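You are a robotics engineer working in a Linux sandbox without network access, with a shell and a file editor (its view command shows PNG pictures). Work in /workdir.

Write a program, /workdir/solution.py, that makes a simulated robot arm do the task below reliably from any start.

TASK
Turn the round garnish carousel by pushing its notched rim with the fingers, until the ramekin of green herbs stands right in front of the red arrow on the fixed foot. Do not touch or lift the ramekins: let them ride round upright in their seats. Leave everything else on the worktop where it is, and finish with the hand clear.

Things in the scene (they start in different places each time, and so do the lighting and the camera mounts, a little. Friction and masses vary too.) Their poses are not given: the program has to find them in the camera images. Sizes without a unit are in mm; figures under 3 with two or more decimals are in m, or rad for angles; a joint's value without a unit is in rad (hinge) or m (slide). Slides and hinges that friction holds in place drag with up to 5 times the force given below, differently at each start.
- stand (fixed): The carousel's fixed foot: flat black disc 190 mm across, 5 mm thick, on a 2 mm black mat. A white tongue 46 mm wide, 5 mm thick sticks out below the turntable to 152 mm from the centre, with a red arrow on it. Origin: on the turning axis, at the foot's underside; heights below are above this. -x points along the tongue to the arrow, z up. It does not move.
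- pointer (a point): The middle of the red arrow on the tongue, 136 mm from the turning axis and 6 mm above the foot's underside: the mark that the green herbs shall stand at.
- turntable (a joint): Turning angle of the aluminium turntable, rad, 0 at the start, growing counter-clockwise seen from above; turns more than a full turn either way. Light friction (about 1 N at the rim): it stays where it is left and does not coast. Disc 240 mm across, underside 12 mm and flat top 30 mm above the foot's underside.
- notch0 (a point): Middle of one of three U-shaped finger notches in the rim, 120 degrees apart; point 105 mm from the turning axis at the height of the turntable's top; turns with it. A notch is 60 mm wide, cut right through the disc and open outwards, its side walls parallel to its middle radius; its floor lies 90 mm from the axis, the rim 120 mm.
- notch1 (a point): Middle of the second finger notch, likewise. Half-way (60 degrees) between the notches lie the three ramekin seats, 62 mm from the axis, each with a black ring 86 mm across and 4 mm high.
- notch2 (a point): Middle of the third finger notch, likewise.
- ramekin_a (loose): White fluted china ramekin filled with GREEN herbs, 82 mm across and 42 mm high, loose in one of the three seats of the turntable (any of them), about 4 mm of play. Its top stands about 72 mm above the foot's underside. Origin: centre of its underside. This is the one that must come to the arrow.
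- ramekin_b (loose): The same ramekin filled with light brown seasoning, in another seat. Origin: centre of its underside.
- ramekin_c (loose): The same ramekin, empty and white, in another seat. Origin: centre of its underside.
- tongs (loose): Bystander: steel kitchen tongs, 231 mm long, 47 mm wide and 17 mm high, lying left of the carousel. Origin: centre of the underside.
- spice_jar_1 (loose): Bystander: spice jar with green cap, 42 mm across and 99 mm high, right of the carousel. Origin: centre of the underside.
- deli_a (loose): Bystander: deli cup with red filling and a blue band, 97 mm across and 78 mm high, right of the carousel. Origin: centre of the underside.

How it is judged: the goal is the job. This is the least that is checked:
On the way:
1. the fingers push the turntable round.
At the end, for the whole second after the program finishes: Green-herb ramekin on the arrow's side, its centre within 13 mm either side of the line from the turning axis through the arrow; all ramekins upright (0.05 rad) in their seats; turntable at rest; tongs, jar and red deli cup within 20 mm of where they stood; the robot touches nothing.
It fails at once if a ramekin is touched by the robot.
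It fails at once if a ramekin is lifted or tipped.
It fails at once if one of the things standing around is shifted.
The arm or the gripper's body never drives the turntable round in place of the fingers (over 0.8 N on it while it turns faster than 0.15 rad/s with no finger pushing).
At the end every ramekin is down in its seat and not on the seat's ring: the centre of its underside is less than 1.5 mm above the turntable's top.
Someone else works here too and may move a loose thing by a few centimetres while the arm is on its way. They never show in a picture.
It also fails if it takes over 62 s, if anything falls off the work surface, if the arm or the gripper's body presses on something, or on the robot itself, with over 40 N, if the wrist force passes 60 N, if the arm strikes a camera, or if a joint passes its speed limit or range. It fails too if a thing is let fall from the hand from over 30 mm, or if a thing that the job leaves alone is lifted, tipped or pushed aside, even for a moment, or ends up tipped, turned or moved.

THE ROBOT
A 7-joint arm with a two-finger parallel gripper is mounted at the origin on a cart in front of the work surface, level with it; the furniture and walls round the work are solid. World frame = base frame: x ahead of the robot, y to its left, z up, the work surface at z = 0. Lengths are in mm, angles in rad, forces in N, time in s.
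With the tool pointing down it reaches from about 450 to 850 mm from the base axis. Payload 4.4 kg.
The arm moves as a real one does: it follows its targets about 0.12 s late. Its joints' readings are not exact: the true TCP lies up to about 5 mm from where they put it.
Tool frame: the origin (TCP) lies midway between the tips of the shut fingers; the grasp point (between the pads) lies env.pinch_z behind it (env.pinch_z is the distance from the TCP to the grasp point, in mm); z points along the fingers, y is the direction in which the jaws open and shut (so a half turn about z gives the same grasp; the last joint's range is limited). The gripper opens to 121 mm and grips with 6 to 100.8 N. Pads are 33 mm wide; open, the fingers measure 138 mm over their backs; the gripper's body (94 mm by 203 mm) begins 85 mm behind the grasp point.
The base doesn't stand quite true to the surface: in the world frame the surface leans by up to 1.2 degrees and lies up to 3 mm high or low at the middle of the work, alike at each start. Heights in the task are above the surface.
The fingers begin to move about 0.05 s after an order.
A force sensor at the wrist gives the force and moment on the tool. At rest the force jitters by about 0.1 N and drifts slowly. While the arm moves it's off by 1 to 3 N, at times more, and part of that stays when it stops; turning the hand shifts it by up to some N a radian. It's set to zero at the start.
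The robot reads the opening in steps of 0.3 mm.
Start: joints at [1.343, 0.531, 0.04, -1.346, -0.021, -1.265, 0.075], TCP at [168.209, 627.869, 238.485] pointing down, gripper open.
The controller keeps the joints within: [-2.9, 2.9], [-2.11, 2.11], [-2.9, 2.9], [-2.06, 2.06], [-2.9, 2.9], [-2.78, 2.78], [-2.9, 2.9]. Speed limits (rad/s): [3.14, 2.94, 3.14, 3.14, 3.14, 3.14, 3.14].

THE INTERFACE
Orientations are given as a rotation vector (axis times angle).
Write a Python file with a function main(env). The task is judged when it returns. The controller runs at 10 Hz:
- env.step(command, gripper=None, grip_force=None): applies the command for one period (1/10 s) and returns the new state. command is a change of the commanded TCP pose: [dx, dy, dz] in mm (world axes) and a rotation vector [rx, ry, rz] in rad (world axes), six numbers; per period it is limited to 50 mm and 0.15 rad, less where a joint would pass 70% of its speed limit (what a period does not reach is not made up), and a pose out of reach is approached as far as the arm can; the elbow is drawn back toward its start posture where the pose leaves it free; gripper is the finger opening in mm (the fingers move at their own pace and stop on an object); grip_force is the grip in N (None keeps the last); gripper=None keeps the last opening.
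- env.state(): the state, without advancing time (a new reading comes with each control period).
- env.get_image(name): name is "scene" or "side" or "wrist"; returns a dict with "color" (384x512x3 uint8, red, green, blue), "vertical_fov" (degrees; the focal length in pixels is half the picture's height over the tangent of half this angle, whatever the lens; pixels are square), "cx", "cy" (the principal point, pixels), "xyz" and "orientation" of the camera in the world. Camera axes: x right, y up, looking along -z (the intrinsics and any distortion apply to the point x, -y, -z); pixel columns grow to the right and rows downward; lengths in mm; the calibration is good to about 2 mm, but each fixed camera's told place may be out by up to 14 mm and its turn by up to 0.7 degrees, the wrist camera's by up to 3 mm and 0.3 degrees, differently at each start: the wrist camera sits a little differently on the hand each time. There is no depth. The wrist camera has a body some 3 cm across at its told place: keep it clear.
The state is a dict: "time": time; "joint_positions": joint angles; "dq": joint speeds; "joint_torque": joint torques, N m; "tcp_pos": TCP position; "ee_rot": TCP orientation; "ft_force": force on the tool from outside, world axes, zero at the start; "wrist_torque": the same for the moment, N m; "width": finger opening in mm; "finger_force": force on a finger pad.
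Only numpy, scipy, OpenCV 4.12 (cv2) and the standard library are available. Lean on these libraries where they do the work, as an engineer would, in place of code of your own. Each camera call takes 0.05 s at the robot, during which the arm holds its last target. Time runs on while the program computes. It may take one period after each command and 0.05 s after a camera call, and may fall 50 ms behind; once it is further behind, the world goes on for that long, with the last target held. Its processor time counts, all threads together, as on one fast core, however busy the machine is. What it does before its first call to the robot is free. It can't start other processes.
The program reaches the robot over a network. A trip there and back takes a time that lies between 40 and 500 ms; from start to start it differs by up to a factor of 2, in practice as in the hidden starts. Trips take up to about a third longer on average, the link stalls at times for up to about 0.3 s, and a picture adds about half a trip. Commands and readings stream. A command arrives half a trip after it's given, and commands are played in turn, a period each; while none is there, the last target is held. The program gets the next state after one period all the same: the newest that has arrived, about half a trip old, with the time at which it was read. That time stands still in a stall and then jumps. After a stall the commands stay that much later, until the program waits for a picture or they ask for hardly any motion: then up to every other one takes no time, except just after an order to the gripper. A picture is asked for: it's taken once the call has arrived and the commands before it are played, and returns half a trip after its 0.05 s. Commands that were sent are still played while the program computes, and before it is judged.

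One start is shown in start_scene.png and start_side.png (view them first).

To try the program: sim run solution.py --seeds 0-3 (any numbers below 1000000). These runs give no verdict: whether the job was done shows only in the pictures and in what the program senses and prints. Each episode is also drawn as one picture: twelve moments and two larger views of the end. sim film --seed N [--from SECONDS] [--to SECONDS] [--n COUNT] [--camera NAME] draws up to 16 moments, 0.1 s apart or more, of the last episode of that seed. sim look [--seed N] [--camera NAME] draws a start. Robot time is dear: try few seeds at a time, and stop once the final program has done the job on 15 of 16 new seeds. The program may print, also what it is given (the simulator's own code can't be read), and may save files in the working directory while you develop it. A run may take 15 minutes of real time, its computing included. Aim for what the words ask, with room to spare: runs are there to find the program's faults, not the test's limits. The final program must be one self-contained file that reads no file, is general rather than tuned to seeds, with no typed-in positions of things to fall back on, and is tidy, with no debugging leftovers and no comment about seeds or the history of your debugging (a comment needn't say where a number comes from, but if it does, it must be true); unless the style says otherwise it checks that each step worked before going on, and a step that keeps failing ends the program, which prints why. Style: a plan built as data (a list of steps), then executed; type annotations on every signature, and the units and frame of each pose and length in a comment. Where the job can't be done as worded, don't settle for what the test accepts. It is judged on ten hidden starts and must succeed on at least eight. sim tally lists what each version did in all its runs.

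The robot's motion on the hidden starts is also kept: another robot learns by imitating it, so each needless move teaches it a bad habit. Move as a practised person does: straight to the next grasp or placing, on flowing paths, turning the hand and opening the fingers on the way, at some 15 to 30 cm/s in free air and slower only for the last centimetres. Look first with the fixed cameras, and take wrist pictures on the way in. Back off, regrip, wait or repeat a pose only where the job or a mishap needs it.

View /workdir/start_scene.png

View /workdir/start_side.png

```bash
cd /workdir; ls -la; sim --help; sim run --help; sim look --help; sim film --help; nproc; python3 -c "import matplotlib"
```

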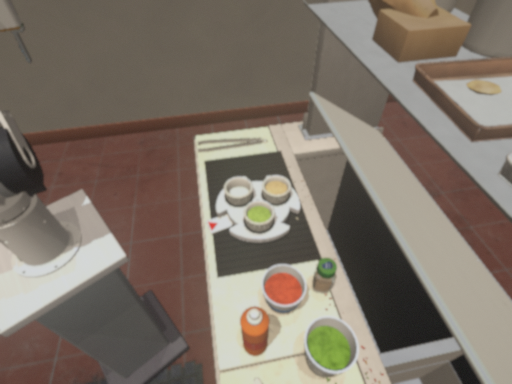

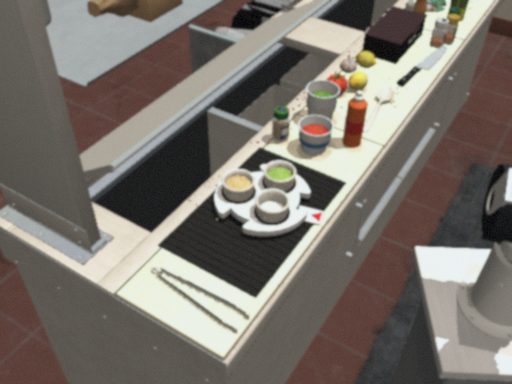

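```text
total 572
drwxr-xr-x  3 agent agent   4096 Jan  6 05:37 .
drwxr-xr-x 23 root  root    4096 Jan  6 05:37 ..
drwxr-xr-x  2 agent agent   4096 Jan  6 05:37 pics
-rw-r--r--  1 agent agent 248450 Jan  1  1970 start_scene.png
-rw-r--r--  1 agent agent 322529 Jan  1  1970 start_side.png
usage: sim [-h] {run,look,film,tally} ...

positional arguments:
  {run,look,film,tally}

options:
  -h, --help            show this help message and exit
usage: sim run [-h] [--seeds SEEDS] [--film] program

positional arguments:
  program

options:
  -h, --help     show this help message and exit
  --seeds SEEDS
  --film
usage: sim look [-h] [--seed SEED] [--camera CAMERA]

options:
  -h, --help       show this help message and exit
  --seed SEED
  --camera CAMERA
usage: sim film [-h] [--seed SEED] [--from START] [--to STOP] [--n N]
                [--camera CAMERA]

options:
  -h, --help       show this help message and exit
  --seed SEED
  --from START
  --to STOP
  --n N
  --camera CAMERA
4
Traceback (most recent call last):
  File "<string>", line 1, in <module>
    import matplotlib
ModuleNotFoundError: No module named 'matplotlib'
```

```bash
cd /workdir; mkdir -p data; cat > probe.py <<'E'
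import numpy as np, pickle, os, time
def main(env):
    s=env.state(); print(s, env.pinch_z, [a for a in dir(env) if a[0]!='_'])
    d={}
    for n in ("scene","side","wrist"):
        d[n]=env.get_image(n); print(n,{k:v for k,v in d[n].items() if k!='color'}, env.state()['time'])
    d['state']=s
    k=len([f for f in os.listdir('/workdir/data') if f.startswith('p')])
    pickle.dump(d,open(f'/workdir/data/p{k}_{os.getpid()}.pkl','wb'))
E
sim run probe.py --seeds 0-5; ls data pics
```

```text
seed 0: ran (1.78 s)
  peaks (forces smoothed over 0.04 s; joint_speed as a share of its limit): {'wrist_N': 0.04, 'joint_speed': 0.0}
  printed:
    {'time': 0.0, 'joint_positions': array([ 1.34328587,  0.5312086 ,  0.04036666, -1.34647842, -0.02127516,
           -1.26499973,  0.07540358]), 'dq': array([-0.00388581, -0.00159233, -0.00303833, -0.00020938,  0.00128444,
            0.00623953,  0.00101411]), 'joint_torque': array([ 4.30662261e-01, -5.03528951e+01, -2.04722725e+00,  1.65942916e+01,
           -1.00603346e+00, -7.09521602e-02,  4.48545239e-03]), 'tcp_pos': array([168.06735511, 627.55845319, 238.21073936]), 'ee_rot': array([ 2.49202380e+00,  1.91242219e+00, -9.55199809e-04]), 'ft_force': array([0., 0., 0.]), 'wrist_torque': array([-0.00292537, -0.00189223, -0.00440021]), 'finger_force': 0.0, 'width': 121.137} 11.5 ['MotionError', 'get_image', 'pinch_z', 'state', 'step']
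    scene {'vertical_fov': 64.67471231682022, 'cx': 253.32672805927132, 'cy': 194.0279245373874, 'xyz': array([ 117.40723808, -706.67279066,  670.35304853]), 'orientation': array([ 0.71314589, -0.24893697, -0.71994486])} 0.1167
    side {'vertical_fov': 38.35051342025329, 'cx': 257.01552693551474, 'cy': 192.87123682428347, 'xyz': array([476.26269674, 698.48162672, 942.4308821 ]), 'orientation': array([-0.02202212,  1.25933346,  2.87537057])} 0.2667
    wrist {'vertical_fov': 59.412815705832465, 'cx': 257.293670293538, 'cy': 189.3819090978074, 'xyz': array([166.90455617, 695.73390092, 449.73123802]), 'orientation': array([-0.20107662,  0.02705695, -0.25959827])} 0.45
seed 1: ran (1.87 s)
  peaks (forces smoothed over 0.04 s; joint_speed as a share of its limit): {'wrist_N': 0.04, 'joint_speed': 0.0}
  printed:
    {'time': 0.0, 'joint_positions': array([ 1.34328816,  0.5312107 ,  0.04036346, -1.34648071, -0.02127451,
           -1.26499366,  0.07539905]), 'dq': array([-0.00332113, -0.00015824,  0.00432901,  0.00313124,  0.00176917,
            0.0033084 ,  0.00212042]), 'joint_torque': array([ 4.31309232e-01, -5.03480811e+01, -2.04491295e+00,  1.66000222e+01,
           -1.00174514e+00, -6.91032169e-02,  4.41007687e-03]), 'tcp_pos': array([168.06760706, 627.55920235, 238.20864101]), 'ee_rot': array([ 2.49202038e+00,  1.91242733e+00, -9.52365819e-04]), 'ft_force': array([0., 0., 0.]), 'wrist_torque': array([ 0.00434218, -0.0099347 ,  0.00293928]), 'finger_force': 0.0, 'width': 121.137} 11.5 ['MotionError', 'get_image', 'pinch_z', 'state', 'step']
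    scene {'vertical_fov': 64.67471231682022, 'cx': 253.32672805927132, 'cy': 194.0279245373874, 'xyz': array([ 137.08739952, -685.9061279 ,  665.75259246]), 'orientation': array([ 0.71827913, -0.27468712, -0.70345924])} 0.1417
    side {'vertical_fov': 38.35051342025329, 'cx': 257.01552693551474, 'cy': 192.87123682428347, 'xyz': array([493.82459948, 702.4136756 , 966.8103188 ]), 'orientation': array([-0.0080223 ,  1.24075476,  2.8638492 ])} 0.3333
    wrist {'vertical_fov': 59.412815705832465, 'cx': 257.293670293538, 'cy': 189.3819090978074, 'xyz': array([166.90600758, 695.73313014, 449.73370806]), 'orientation': array([-0.2010763 ,  0.02705688, -0.2595981 ])} 0.525
seed 2: ran (2.02 s)
  peaks (forces smoothed over 0.04 s; joint_speed as a share of its limit): {'wrist_N': 0.04, 'joint_speed': 0.0}
  printed:
    {'time': 0.0, 'joint_positions': array([ 1.34329125,  0.53121078,  0.04036494, -1.34647864, -0.021277  ,
           -1.26499182,  0.07540057]), 'dq': array([ 0.0023829 ,  0.00138247,  0.00247388, -0.00302457,  0.00129247,
            0.00133807,  0.00092675]), 'joint_torque': array([ 4.30575414e-01, -5.03524998e+01, -2.05210797e+00,  1.65942391e+01,
           -1.00471459e+00, -7.06254356e-02, -7.21734416e-04]), 'tcp_pos': array([168.06608491, 627.56159625, 238.20942029]), 'ee_rot': array([ 2.49201806e+00,  1.91243256e+00, -9.46124827e-04]), 'ft_force': array([0., 0., 0.]), 'wrist_torque': array([ 0.00109356,  0.00570518, -0.00310726]), 'finger_force': 0.0, 'width': 121.137} 11.5 ['MotionError', 'get_image', 'pinch_z', 'state', 'step']
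    scene {'vertical_fov': 64.67471231682022, 'cx': 253.32672805927132, 'cy': 194.0279245373874, 'xyz': array([ 110.17215291, -700.53305906,  670.99858675]), 'orientation': array([ 0.70520812, -0.26887599, -0.69710238])} 0.225
    side {'vertical_fov': 38.35051342025329, 'cx': 257.01552693551474, 'cy': 192.87123682428347, 'xyz': array([501.15162104, 702.32192041, 963.3846859 ]), 'orientation': array([-0.04586841,  1.22441934,  2.87569192])} 0.4333
    wrist {'vertical_fov': 59.412815705832465, 'cx': 257.293670293538, 'cy': 189.3819090978074, 'xyz': array([166.90613075, 695.73103299, 449.73585866]), 'orientation': array([-0.20107608,  0.02705684, -0.25959797])} 0.6667
seed 3: ran (1.85 s)
  peaks (forces smoothed over 0.04 s; joint_speed as a share of its limit): {'wrist_N': 0.04, 'joint_speed': 0.0}
  printed:
    {'time': 0.0, 'joint_positions': array([ 1.34328903,  0.53121036,  0.04036265, -1.3464789 , -0.02127142,
           -1.26499487,  0.0754013 ]), 'dq': array([ 0.00036723,  0.00214459, -0.00060232, -0.00212548, -0.00057837,
           -0.0019723 ,  0.00042318]), 'joint_torque': array([ 4.35462958e-01, -5.03504441e+01, -2.04959459e+00,  1.65898426e+01,
           -1.00483975e+00, -6.78312237e-02,  5.41479560e-03]), 'tcp_pos': array([168.06652267, 627.55977296, 238.20944317]), 'ee_rot': array([ 2.49202527e+00,  1.91242502e+00, -9.53917261e-04]), 'ft_force': array([0., 0., 0.]), 'wrist_torque': array([-0.00288991, -0.00401749, -0.00614344]), 'finger_force': 0.0, 'width': 121.137} 11.5 ['MotionError', 'get_image', 'pinch_z', 'state', 'step']
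    scene {'vertical_fov': 64.67471231682022, 'cx': 253.32672805927132, 'cy': 194.0279245373874, 'xyz': array([ 122.27835511, -687.09683408,  676.08987029]), 'orientation': array([ 0.70770678, -0.27532739, -0.6409822 ])} 0.1333
    side {'vertical_fov': 38.35051342025329, 'cx': 257.01552693551474, 'cy': 192.87123682428347, 'xyz': array([475.5095882 , 703.45642554, 961.23145875]), 'orientation': array([ 0.01449513, -1.2235648 , -2.84990594])} 0.3167
    wrist {'vertical_fov': 59.412815705832465, 'cx': 257.293670293538, 'cy': 189.3819090978074, 'xyz': array([166.90481258, 695.7324467 , 449.73285676]), 'orientation': array([-0.20107649,  0.02705701, -0.25959835])} 0.5083
seed 4: ran (1.86 s)
  peaks (forces smoothed over 0.04 s; joint_speed as a share of its limit): {'wrist_N': 0.04, 'joint_speed': 0.0}
  printed:
    {'time': 0.0, 'joint_positions': array([ 1.34328871,  0.53121079,  0.04036429, -1.34647706, -0.02127403,
           -1.26499503,  0.07539632]), 'dq': array([-0.00114075, -0.00170786, -0.00161307,  0.00070134,  0.00090265,
           -0.00039626,  0.00041317]), 'joint_torque': array([ 4.32303029e-01, -5.03563959e+01, -2.05135381e+00,  1.65951219e+01,
           -1.00702974e+00, -6.42877995e-02, -1.88794428e-03]), 'tcp_pos': array([168.06692159, 627.56075941, 238.209903  ]), 'ee_rot': array([ 2.49201845e+00,  1.91243330e+00, -9.50684857e-04]), 'ft_force': array([0., 0., 0.]), 'wrist_torque': array([ 0.01141094, -0.00819581,  0.01225404]), 'finger_force': 0.0, 'width': 121.137} 11.5 ['MotionError', 'get_image', 'pinch_z', 'state', 'step']
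    scene {'vertical_fov': 64.67471231682022, 'cx': 253.32672805927132, 'cy': 194.0279245373874, 'xyz': array([ 127.7271791 , -678.88466223,  694.54014443]), 'orientation': array([ 0.67385534, -0.26295994, -0.70897161])} 0.15
    side {'vertical_fov': 38.35051342025329, 'cx': 257.01552693551474, 'cy': 192.87123682428347, 'xyz': array([482.46483758, 700.92288169, 967.46773937]), 'orientation': array([ 0.00799017, -1.23877601, -2.83537791])} 0.35
    wrist {'vertical_fov': 59.412815705832465, 'cx': 257.293670293538, 'cy': 189.3819090978074, 'xyz': array([166.90672519, 695.73379957, 449.73393608]), 'orientation': array([-0.2010763 ,  0.02705688, -0.2595981 ])} 0.5167
seed 5: ran (1.98 s)
  peaks (forces smoothed over 0.04 s; joint_speed as a share of its limit): {'wrist_N': 0.04, 'joint_speed': 0.0}
  printed:
    {'time': 0.0, 'joint_positions': array([ 1.3432892 ,  0.53120836,  0.04036369, -1.3464824 , -0.02127359,
           -1.26499791,  0.07539563]), 'dq': array([-0.0019183 , -0.00341605,  0.00133399, -0.00026958,  0.00112375,
           -0.00449303, -0.0018257 ]), 'joint_torque': array([ 4.34310969e-01, -5.03575651e+01, -2.04694164e+00,  1.65876267e+01,
           -1.00789845e+00, -7.18210041e-02,  6.45000495e-03]), 'tcp_pos': array([168.06606272, 627.55719791, 238.209458  ]), 'ee_rot': array([ 2.49201478e+00,  1.91243178e+00, -9.57522403e-04]), 'ft_force': array([0., 0., 0.]), 'wrist_torque': array([-0.00096435,  0.00258127,  0.00413781]), 'finger_force': 0.0, 'width': 121.137} 11.5 ['MotionError', 'get_image', 'pinch_z', 'state', 'step']
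    scene {'vertical_fov': 64.67471231682022, 'cx': 253.32672805927132, 'cy': 194.0279245373874, 'xyz': array([ 128.14616993, -673.93855794,  668.70674008]), 'orientation': array([ 0.7290706 , -0.2842063 , -0.72900295])} 0.1167
    side {'vertical_fov': 38.35051342025329, 'cx': 257.01552693551474, 'cy': 192.87123682428347, 'xyz': array([500.47648999, 691.52655656, 957.09320448]), 'orientation': array([-0.02146453,  1.20837007,  2.85997777])} 0.475
    wrist {'vertical_fov': 59.412815705832465, 'cx': 257.293670293538, 'cy': 189.3819090978074, 'xyz': array([166.90507471, 695.73127437, 449.73439927]), 'orientation': array([-0.20107627,  0.02705696, -0.25959809])} 0.6417
6 run
data:
p0_873.pkl
p1_870.pkl
p2_875.pkl
p3_871.pkl
p4_917.pkl
p5_914.pkl

pics:
```

```bash
cd /workdir; cat > v.py <<'E'
import pickle,glob,cv2,numpy as np
from scipy.spatial.transform import Rotation as R
rows=[]
for f in sorted(glob.glob('data/p*.pkl')):
    d=pickle.load(open(f,'rb'))
    print(f,d['scene']['xyz'])
    a=d['scene']['color'][110:330,150:370]; b=d['side']['color'][90:310,150:370]
    rows.append(cv2.resize(np.hstack([a,b]),None,fx=2.2,fy=2.2,interpolation=cv2.INTER_CUBIC))
cv2.imwrite('o.png',np.hstack([np.vstack(rows[:3]),np.vstack(rows[3:])])[...,::-1])
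cv2.imwrite('w.png',cv2.resize(d['wrist']['color'][...,::-1],None,fx=2,fy=2))
s=d['state'];T=R.from_rotvec(s['ee_rot'])
print(T.as_matrix(),T.inv().apply(d['wrist']['xyz']-s['tcp_pos']),(T.inv()*R.from_rotvec(d['wrist']['orientation'])).as_matrix())
E
python3 v.py; ls pics; sim look --seed 1; sim film --seed 0 --n 2
```

View /workdir/o.png

View /workdir/w.png

```text
data/p0_873.pkl [ 122.27835511 -687.09683408  676.08987029]
data/p1_870.pkl [ 117.40723808 -706.67279066  670.35304853]
data/p2_875.pkl [ 137.08739952 -685.9061279   665.75259246]
data/p3_871.pkl [ 110.17215291 -700.53305906  670.99858675]
data/p4_917.pkl [ 128.14616993 -673.93855794  668.70674008]
data/p5_914.pkl [ 127.7271791  -678.88466223  694.54014443]
[[ 2.58701711e-01  9.65957217e-01 -2.81886015e-04]
 [ 9.65957020e-01 -2.58701841e-01 -6.26899950e-04]
 [-6.78482962e-04 -1.10109685e-04 -9.99999764e-01]] [  65.40856646  -18.78048194 -211.56639374] [[ 1.11757084e-03  9.79739222e-01  2.00274334e-01]
 [ 9.99999199e-01 -1.21406680e-03  3.59002166e-04]
 [ 5.94874923e-04  2.00273772e-01 -9.79739793e-01]]
picture: /workdir/pics/look_1.png
picture: /workdir/pics/part_0_0.png
```

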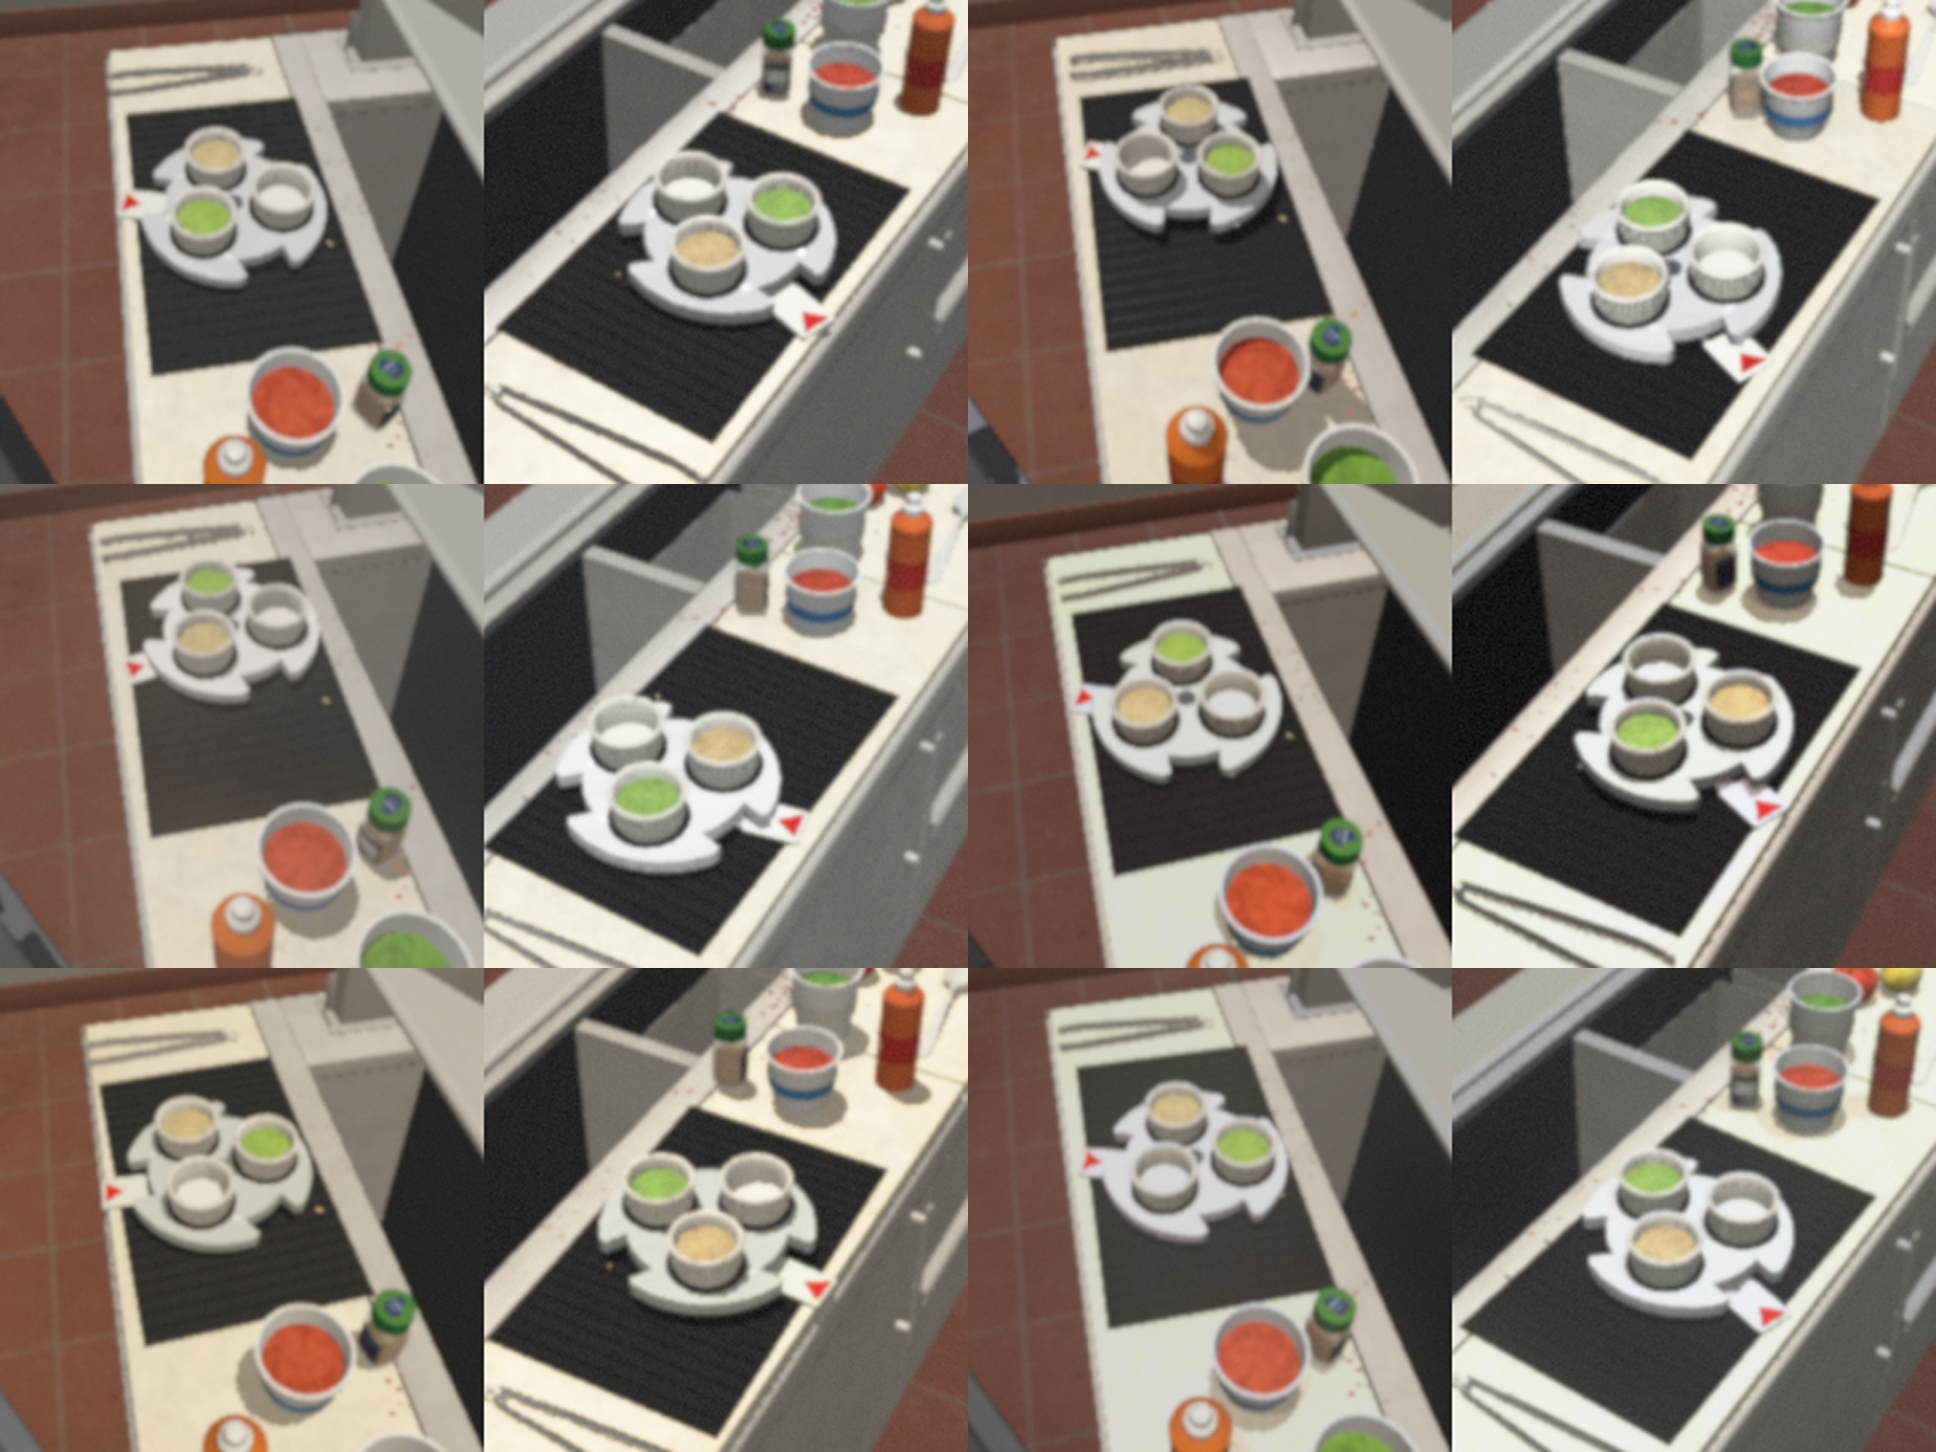

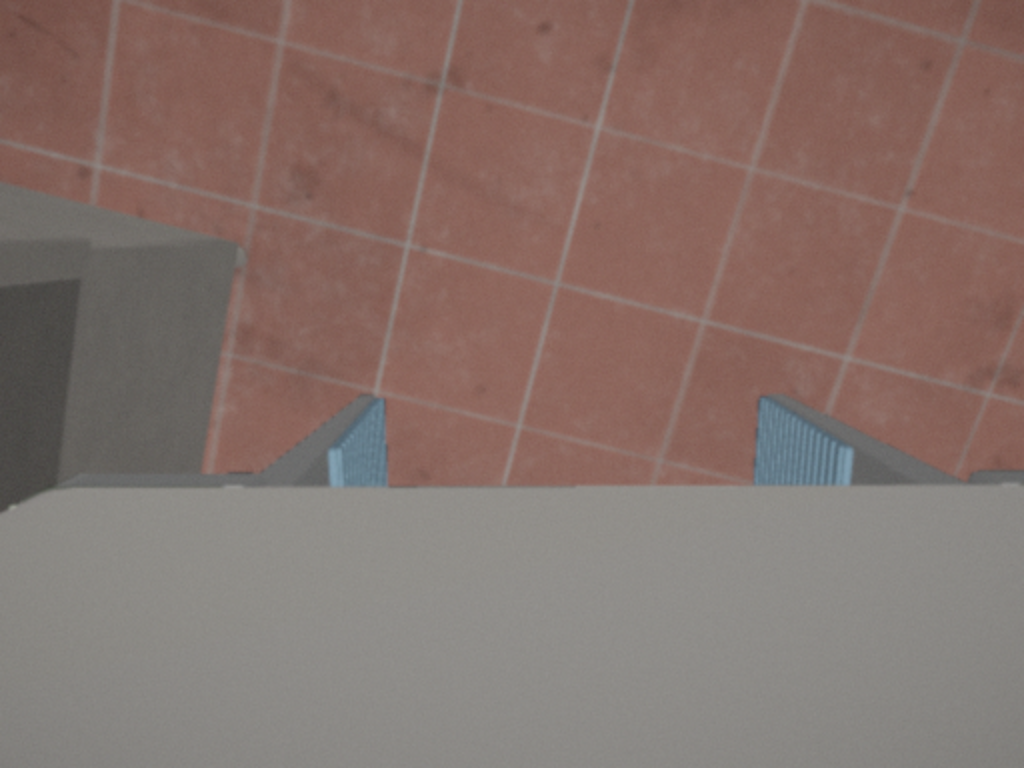

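View /workdir/pics/look_1.png

View /workdir/pics/part_0_0.png

```bash
cd /workdir; sim look --camera foo; cat > u.py <<'E'
import pickle,glob,cv2,numpy as np
from scipy.spatial.transform import Rotation as R
def proj(c,P):
    q=R.from_rotvec(c['orientation']).inv().apply(P.reshape(-1,3)-c['xyz']); f=192/np.tan(np.radians(c['vertical_fov'])/2)
    return np.stack([c['cx']+f*q[:,0]/-q[:,2],c['cy']-f*q[:,1]/-q[:,2]],-1).reshape(P.shape[:-1]+(2,))
def ray(c,u,v):
    f=192/np.tan(np.radians(c['vertical_fov'])/2)
    d=R.from_rotvec(c['orientation']).apply([(u-c['cx'])/f,-(v-c['cy'])/f,-1]);return d/np.linalg.norm(d)
def top(c,z,x0=350,x1=850,y0=-350,y1=350):
    X,Y=np.meshgrid(np.arange(x0,x1),np.arange(y1,y0,-1))
    p=proj(c,np.stack([X,Y,X*0+z],-1).astype(float)).astype(np.float32)
    return cv2.remap(c['color'],p[...,0],p[...,1],cv2.INTER_CUBIC)
E
python3 -c "
from u import *
D=[pickle.load(open(f,'rb')) for f in sorted(glob.glob('data/p*.pkl'))]
cv2.imwrite('o.png',np.vstack([np.hstack([top(d[n],32) for d in D[:4]]) for n in ('scene','side')])[...,::-1])
cv2.imwrite('w.png',cv2.resize(np.hstack([D[0][n]['color'] for n in ('scene','side')]),None,fx=2,fy=2,interpolation=cv2.INTER_CUBIC)[...,::-1])
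"
```

View /workdir/o.png

View /workdir/w.png

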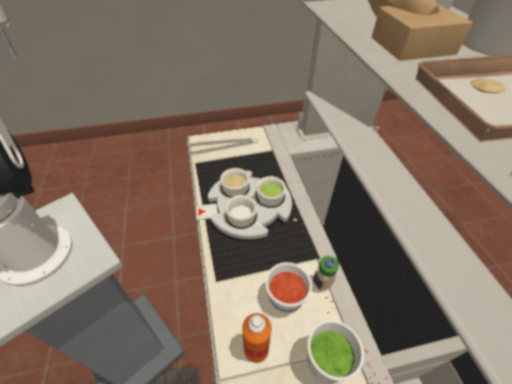

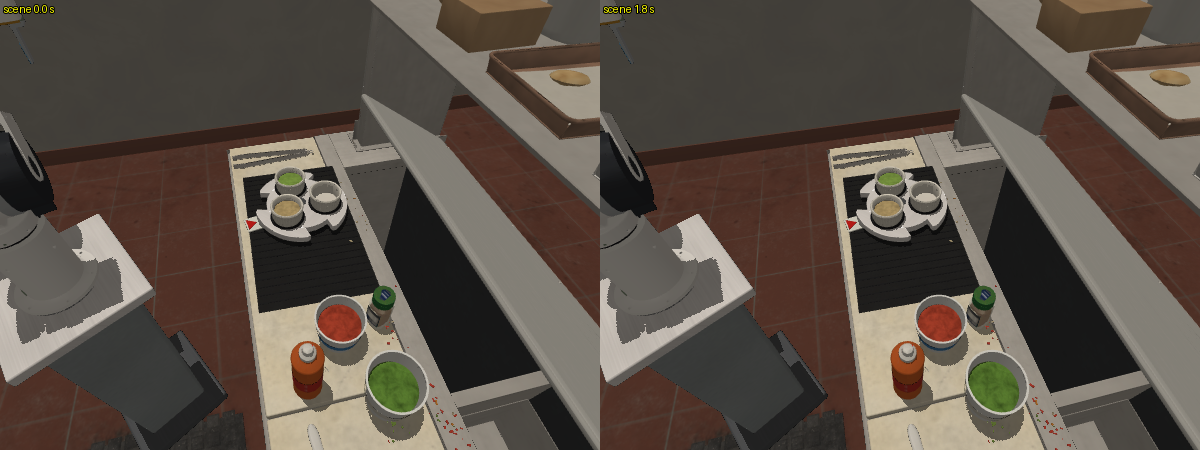

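```text
refused: cameras: scene, side, wrist
```

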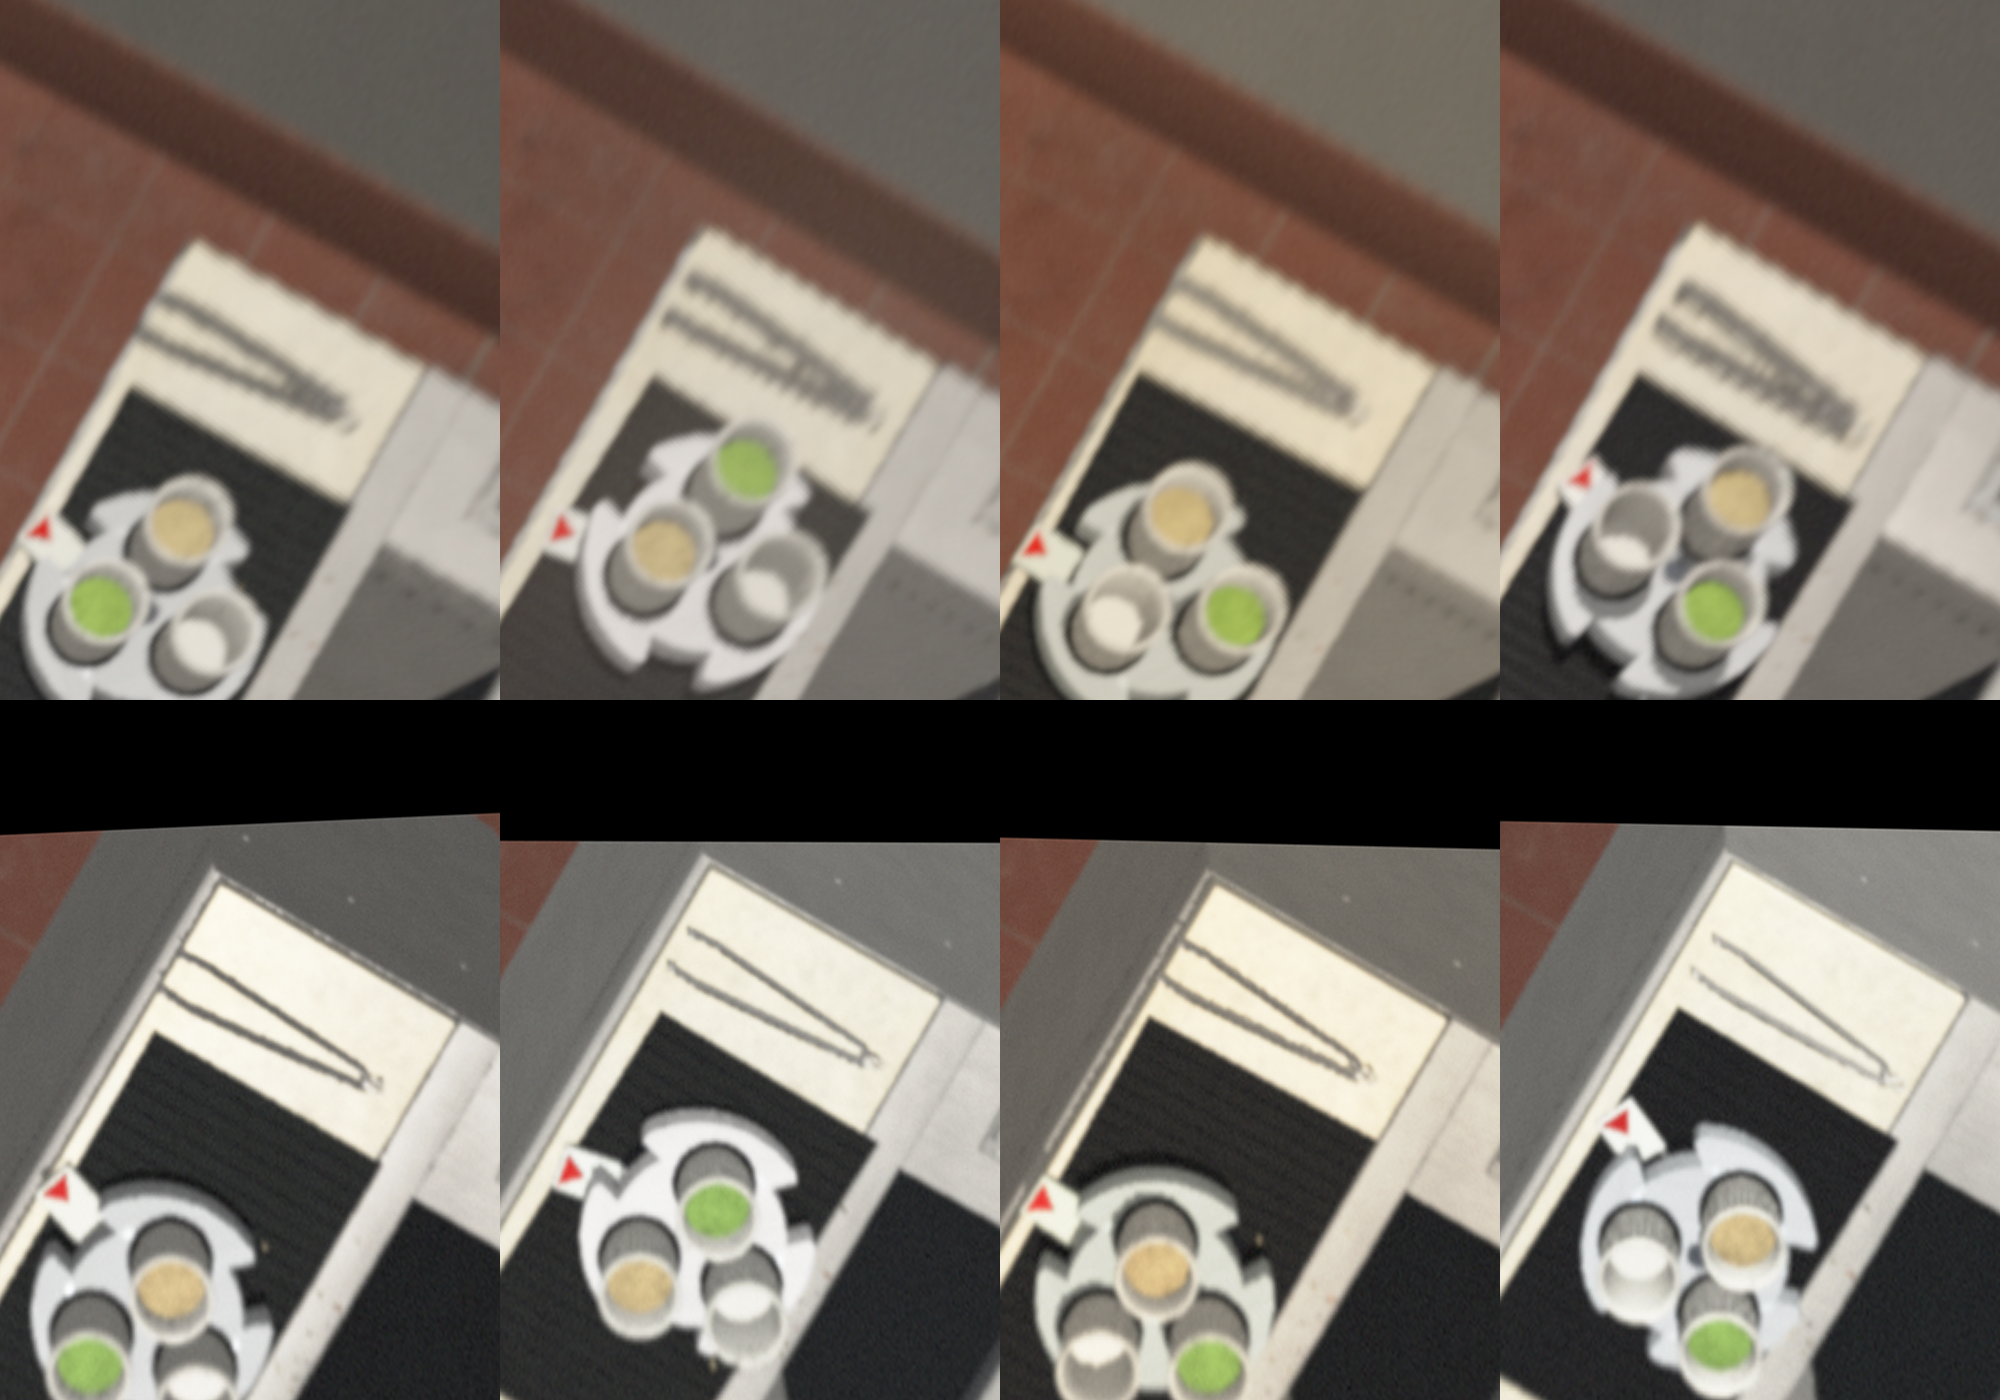

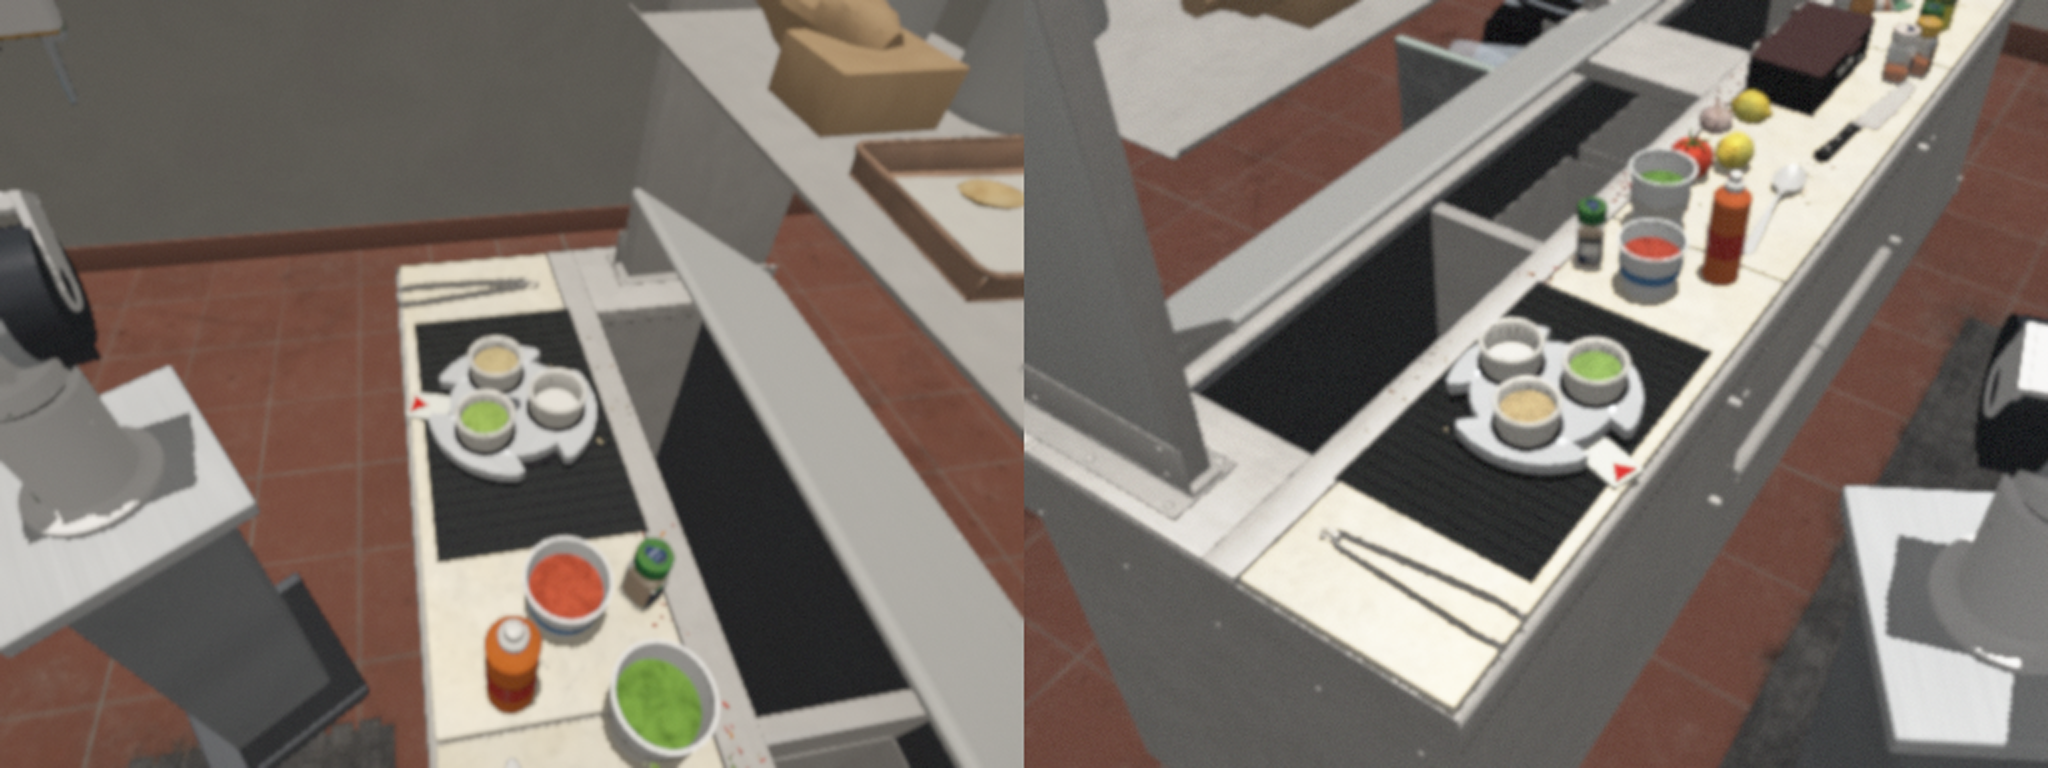

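```bash
cd /workdir; cat > t.py <<'E'
from u import *
d=pickle.load(open(sorted(glob.glob('data/p*.pkl'))[0],'rb'))
A,B=d['scene'],d['side']
def g(c,u,v,z=0):
    r=ray(c,u/2,v/2);return c['xyz']+r*(z-c['xyz'][2])/r[2]
a,b=g(B,1533-1024,580),g(B,1709-1024,353);print(a,b)
v=(a-b)/np.linalg.norm(a-b);u=np.array([v[1],-v[0],0]);print(u,np.degrees(np.arctan2(u[1],u[0])))
M=np.array([u,v,[0,0,1]])
for p in [(1533,580),(1709,353),(1538,283),(1338,480)]:print('mat',M@g(B,p[0]-1024,p[1]))
for p in [(416,323),(439,558),(645,532),(567,311)]:print('mat',M@g(A,*p))
def line(pa,pb):
    ra=(M@ray(A,pa[0]/2,pa[1]/2));rb=(M@ray(B,(pb[0]-1024)/2,pb[1]/2));oa=M@A['xyz'];ob=M@B['xyz']
    t=np.linalg.solve(np.array([ra,-rb]).T[[0,2]],(ob-oa)[[0,2]]);return oa+t[0]*ra,ob+t[1]*rb
print(M@A['xyz'],M@B['xyz'])
print('lid front',line((638,192),(1235,322)),line((638,192),(1170,300)))
print('lid lower',line((680,285),(1235,322)),line((680,285),(1200,378)))
print('lid lower',line((800,490),(1235,322)),line((900,370),(1170,300)))
for z in (100,200,300,400,450,500): print(z,'shelf',M@g(A,635,10,z),M@g(A,1020,408,z),'lid',M@g(A,638,192,z),M@g(A,780,275,z))
print('bottle',M@g(B,1722-1024,272),'jar',M@g(B,1587-1024,258),'deli',M@g(B,1647-1024,280))
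print('post',M@g(B,1195-1024,488))
E
python3 t.py
```

```text
[502.73252749  -6.90546255   0.        ] [ 288.92184526 -380.43803943    0.        ]
[ 0.8678791  -0.49677547  0.        ] -29.78689526925844
mat [439.74151736 243.75208208   0.        ]
mat [ 439.74151736 -186.64493677    0.        ]
mat [ 706.16339712 -190.82103248    0.        ]
mat [706.06384998 244.89723573   0.        ]
mat [437.42568507 245.51109391   0.        ]
mat [ 438.44421111 -185.09388041    0.        ]
mat [ 6.95904706e+02 -1.88468331e+02  1.13686838e-13]
mat [696.24797292 241.79202992   0.        ]
[ 447.45568279 -535.57209363  676.08987029] [ 63.22493502 846.73662889 961.23145875]
lid front (array([759.6444273 , 189.02583512, 249.44985427]), array([759.6444273 , 293.56089465, 249.44985427])) (array([ 597.25412018, -187.88615244,  471.3739449 ]), array([597.25412018, 472.84234666, 471.3739449 ]))
lid lower (array([705.84977064, -84.24653517, 304.43115139]), array([705.84977064, 336.29074213, 304.43115139])) (array([783.21120668,  50.87727362, 193.15905362]), array([783.21120668, 333.84379293, 193.15905362]))
lid lower (array([ 712.53625436, -324.83757548,  297.59717251]), array([712.53625436, 330.97957469, 297.59717251])) (array([-7488.29999555, -6554.06549015,  7888.13982077]), array([-7488.29999555,  6133.84840495,  7888.13982077]))
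100 shelf [1196.99118568 1502.01375598  100.        ] [1196.32336743 -140.10328625  100.        ] lid [869.00257614 442.84884934 100.        ] [1016.4787766   167.52280963  100.        ]
200 shelf [1066.88379419 1148.32139742  200.        ] [1066.33189851 -208.75035466  200.        ] lid [795.82876853 273.01060128 200.        ] [917.70545613  45.47676447 200.        ]
300 shelf [936.77640269 794.62903887 300.        ] [ 936.3404296  -277.39742307  300.        ] lid [722.65496092 103.17235321 300.        ] [818.93213565 -76.56928069 300.        ]
400 shelf [806.6690112  440.93668032 400.        ] [ 806.34896069 -346.04449149  400.        ] lid [649.4811533  -66.66589485 400.        ] [ 720.15881517 -198.61532585  400.        ]
450 shelf [741.61531545 264.09050104 450.        ] [ 741.35322624 -380.3680257   450.        ] lid [ 612.8942495  -151.58501888  450.        ] [ 670.77215493 -259.63834843  450.        ]
500 shelf [676.56161971  87.24432177 500.        ] [ 676.35749178 -414.6915599   500.        ] lid [ 576.30734569 -236.50414291  500.        ] [ 621.3854947  -320.66137101  500.        ]
bottle [ 4.99449802e+02 -3.53051682e+02 -1.13686838e-13] jar [ 677.54056087 -277.93212442    0.        ] deli [ 5.80612403e+02 -2.79288773e+02  1.13686838e-13]
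post [836.47914232 342.40936242   0.        ]
```

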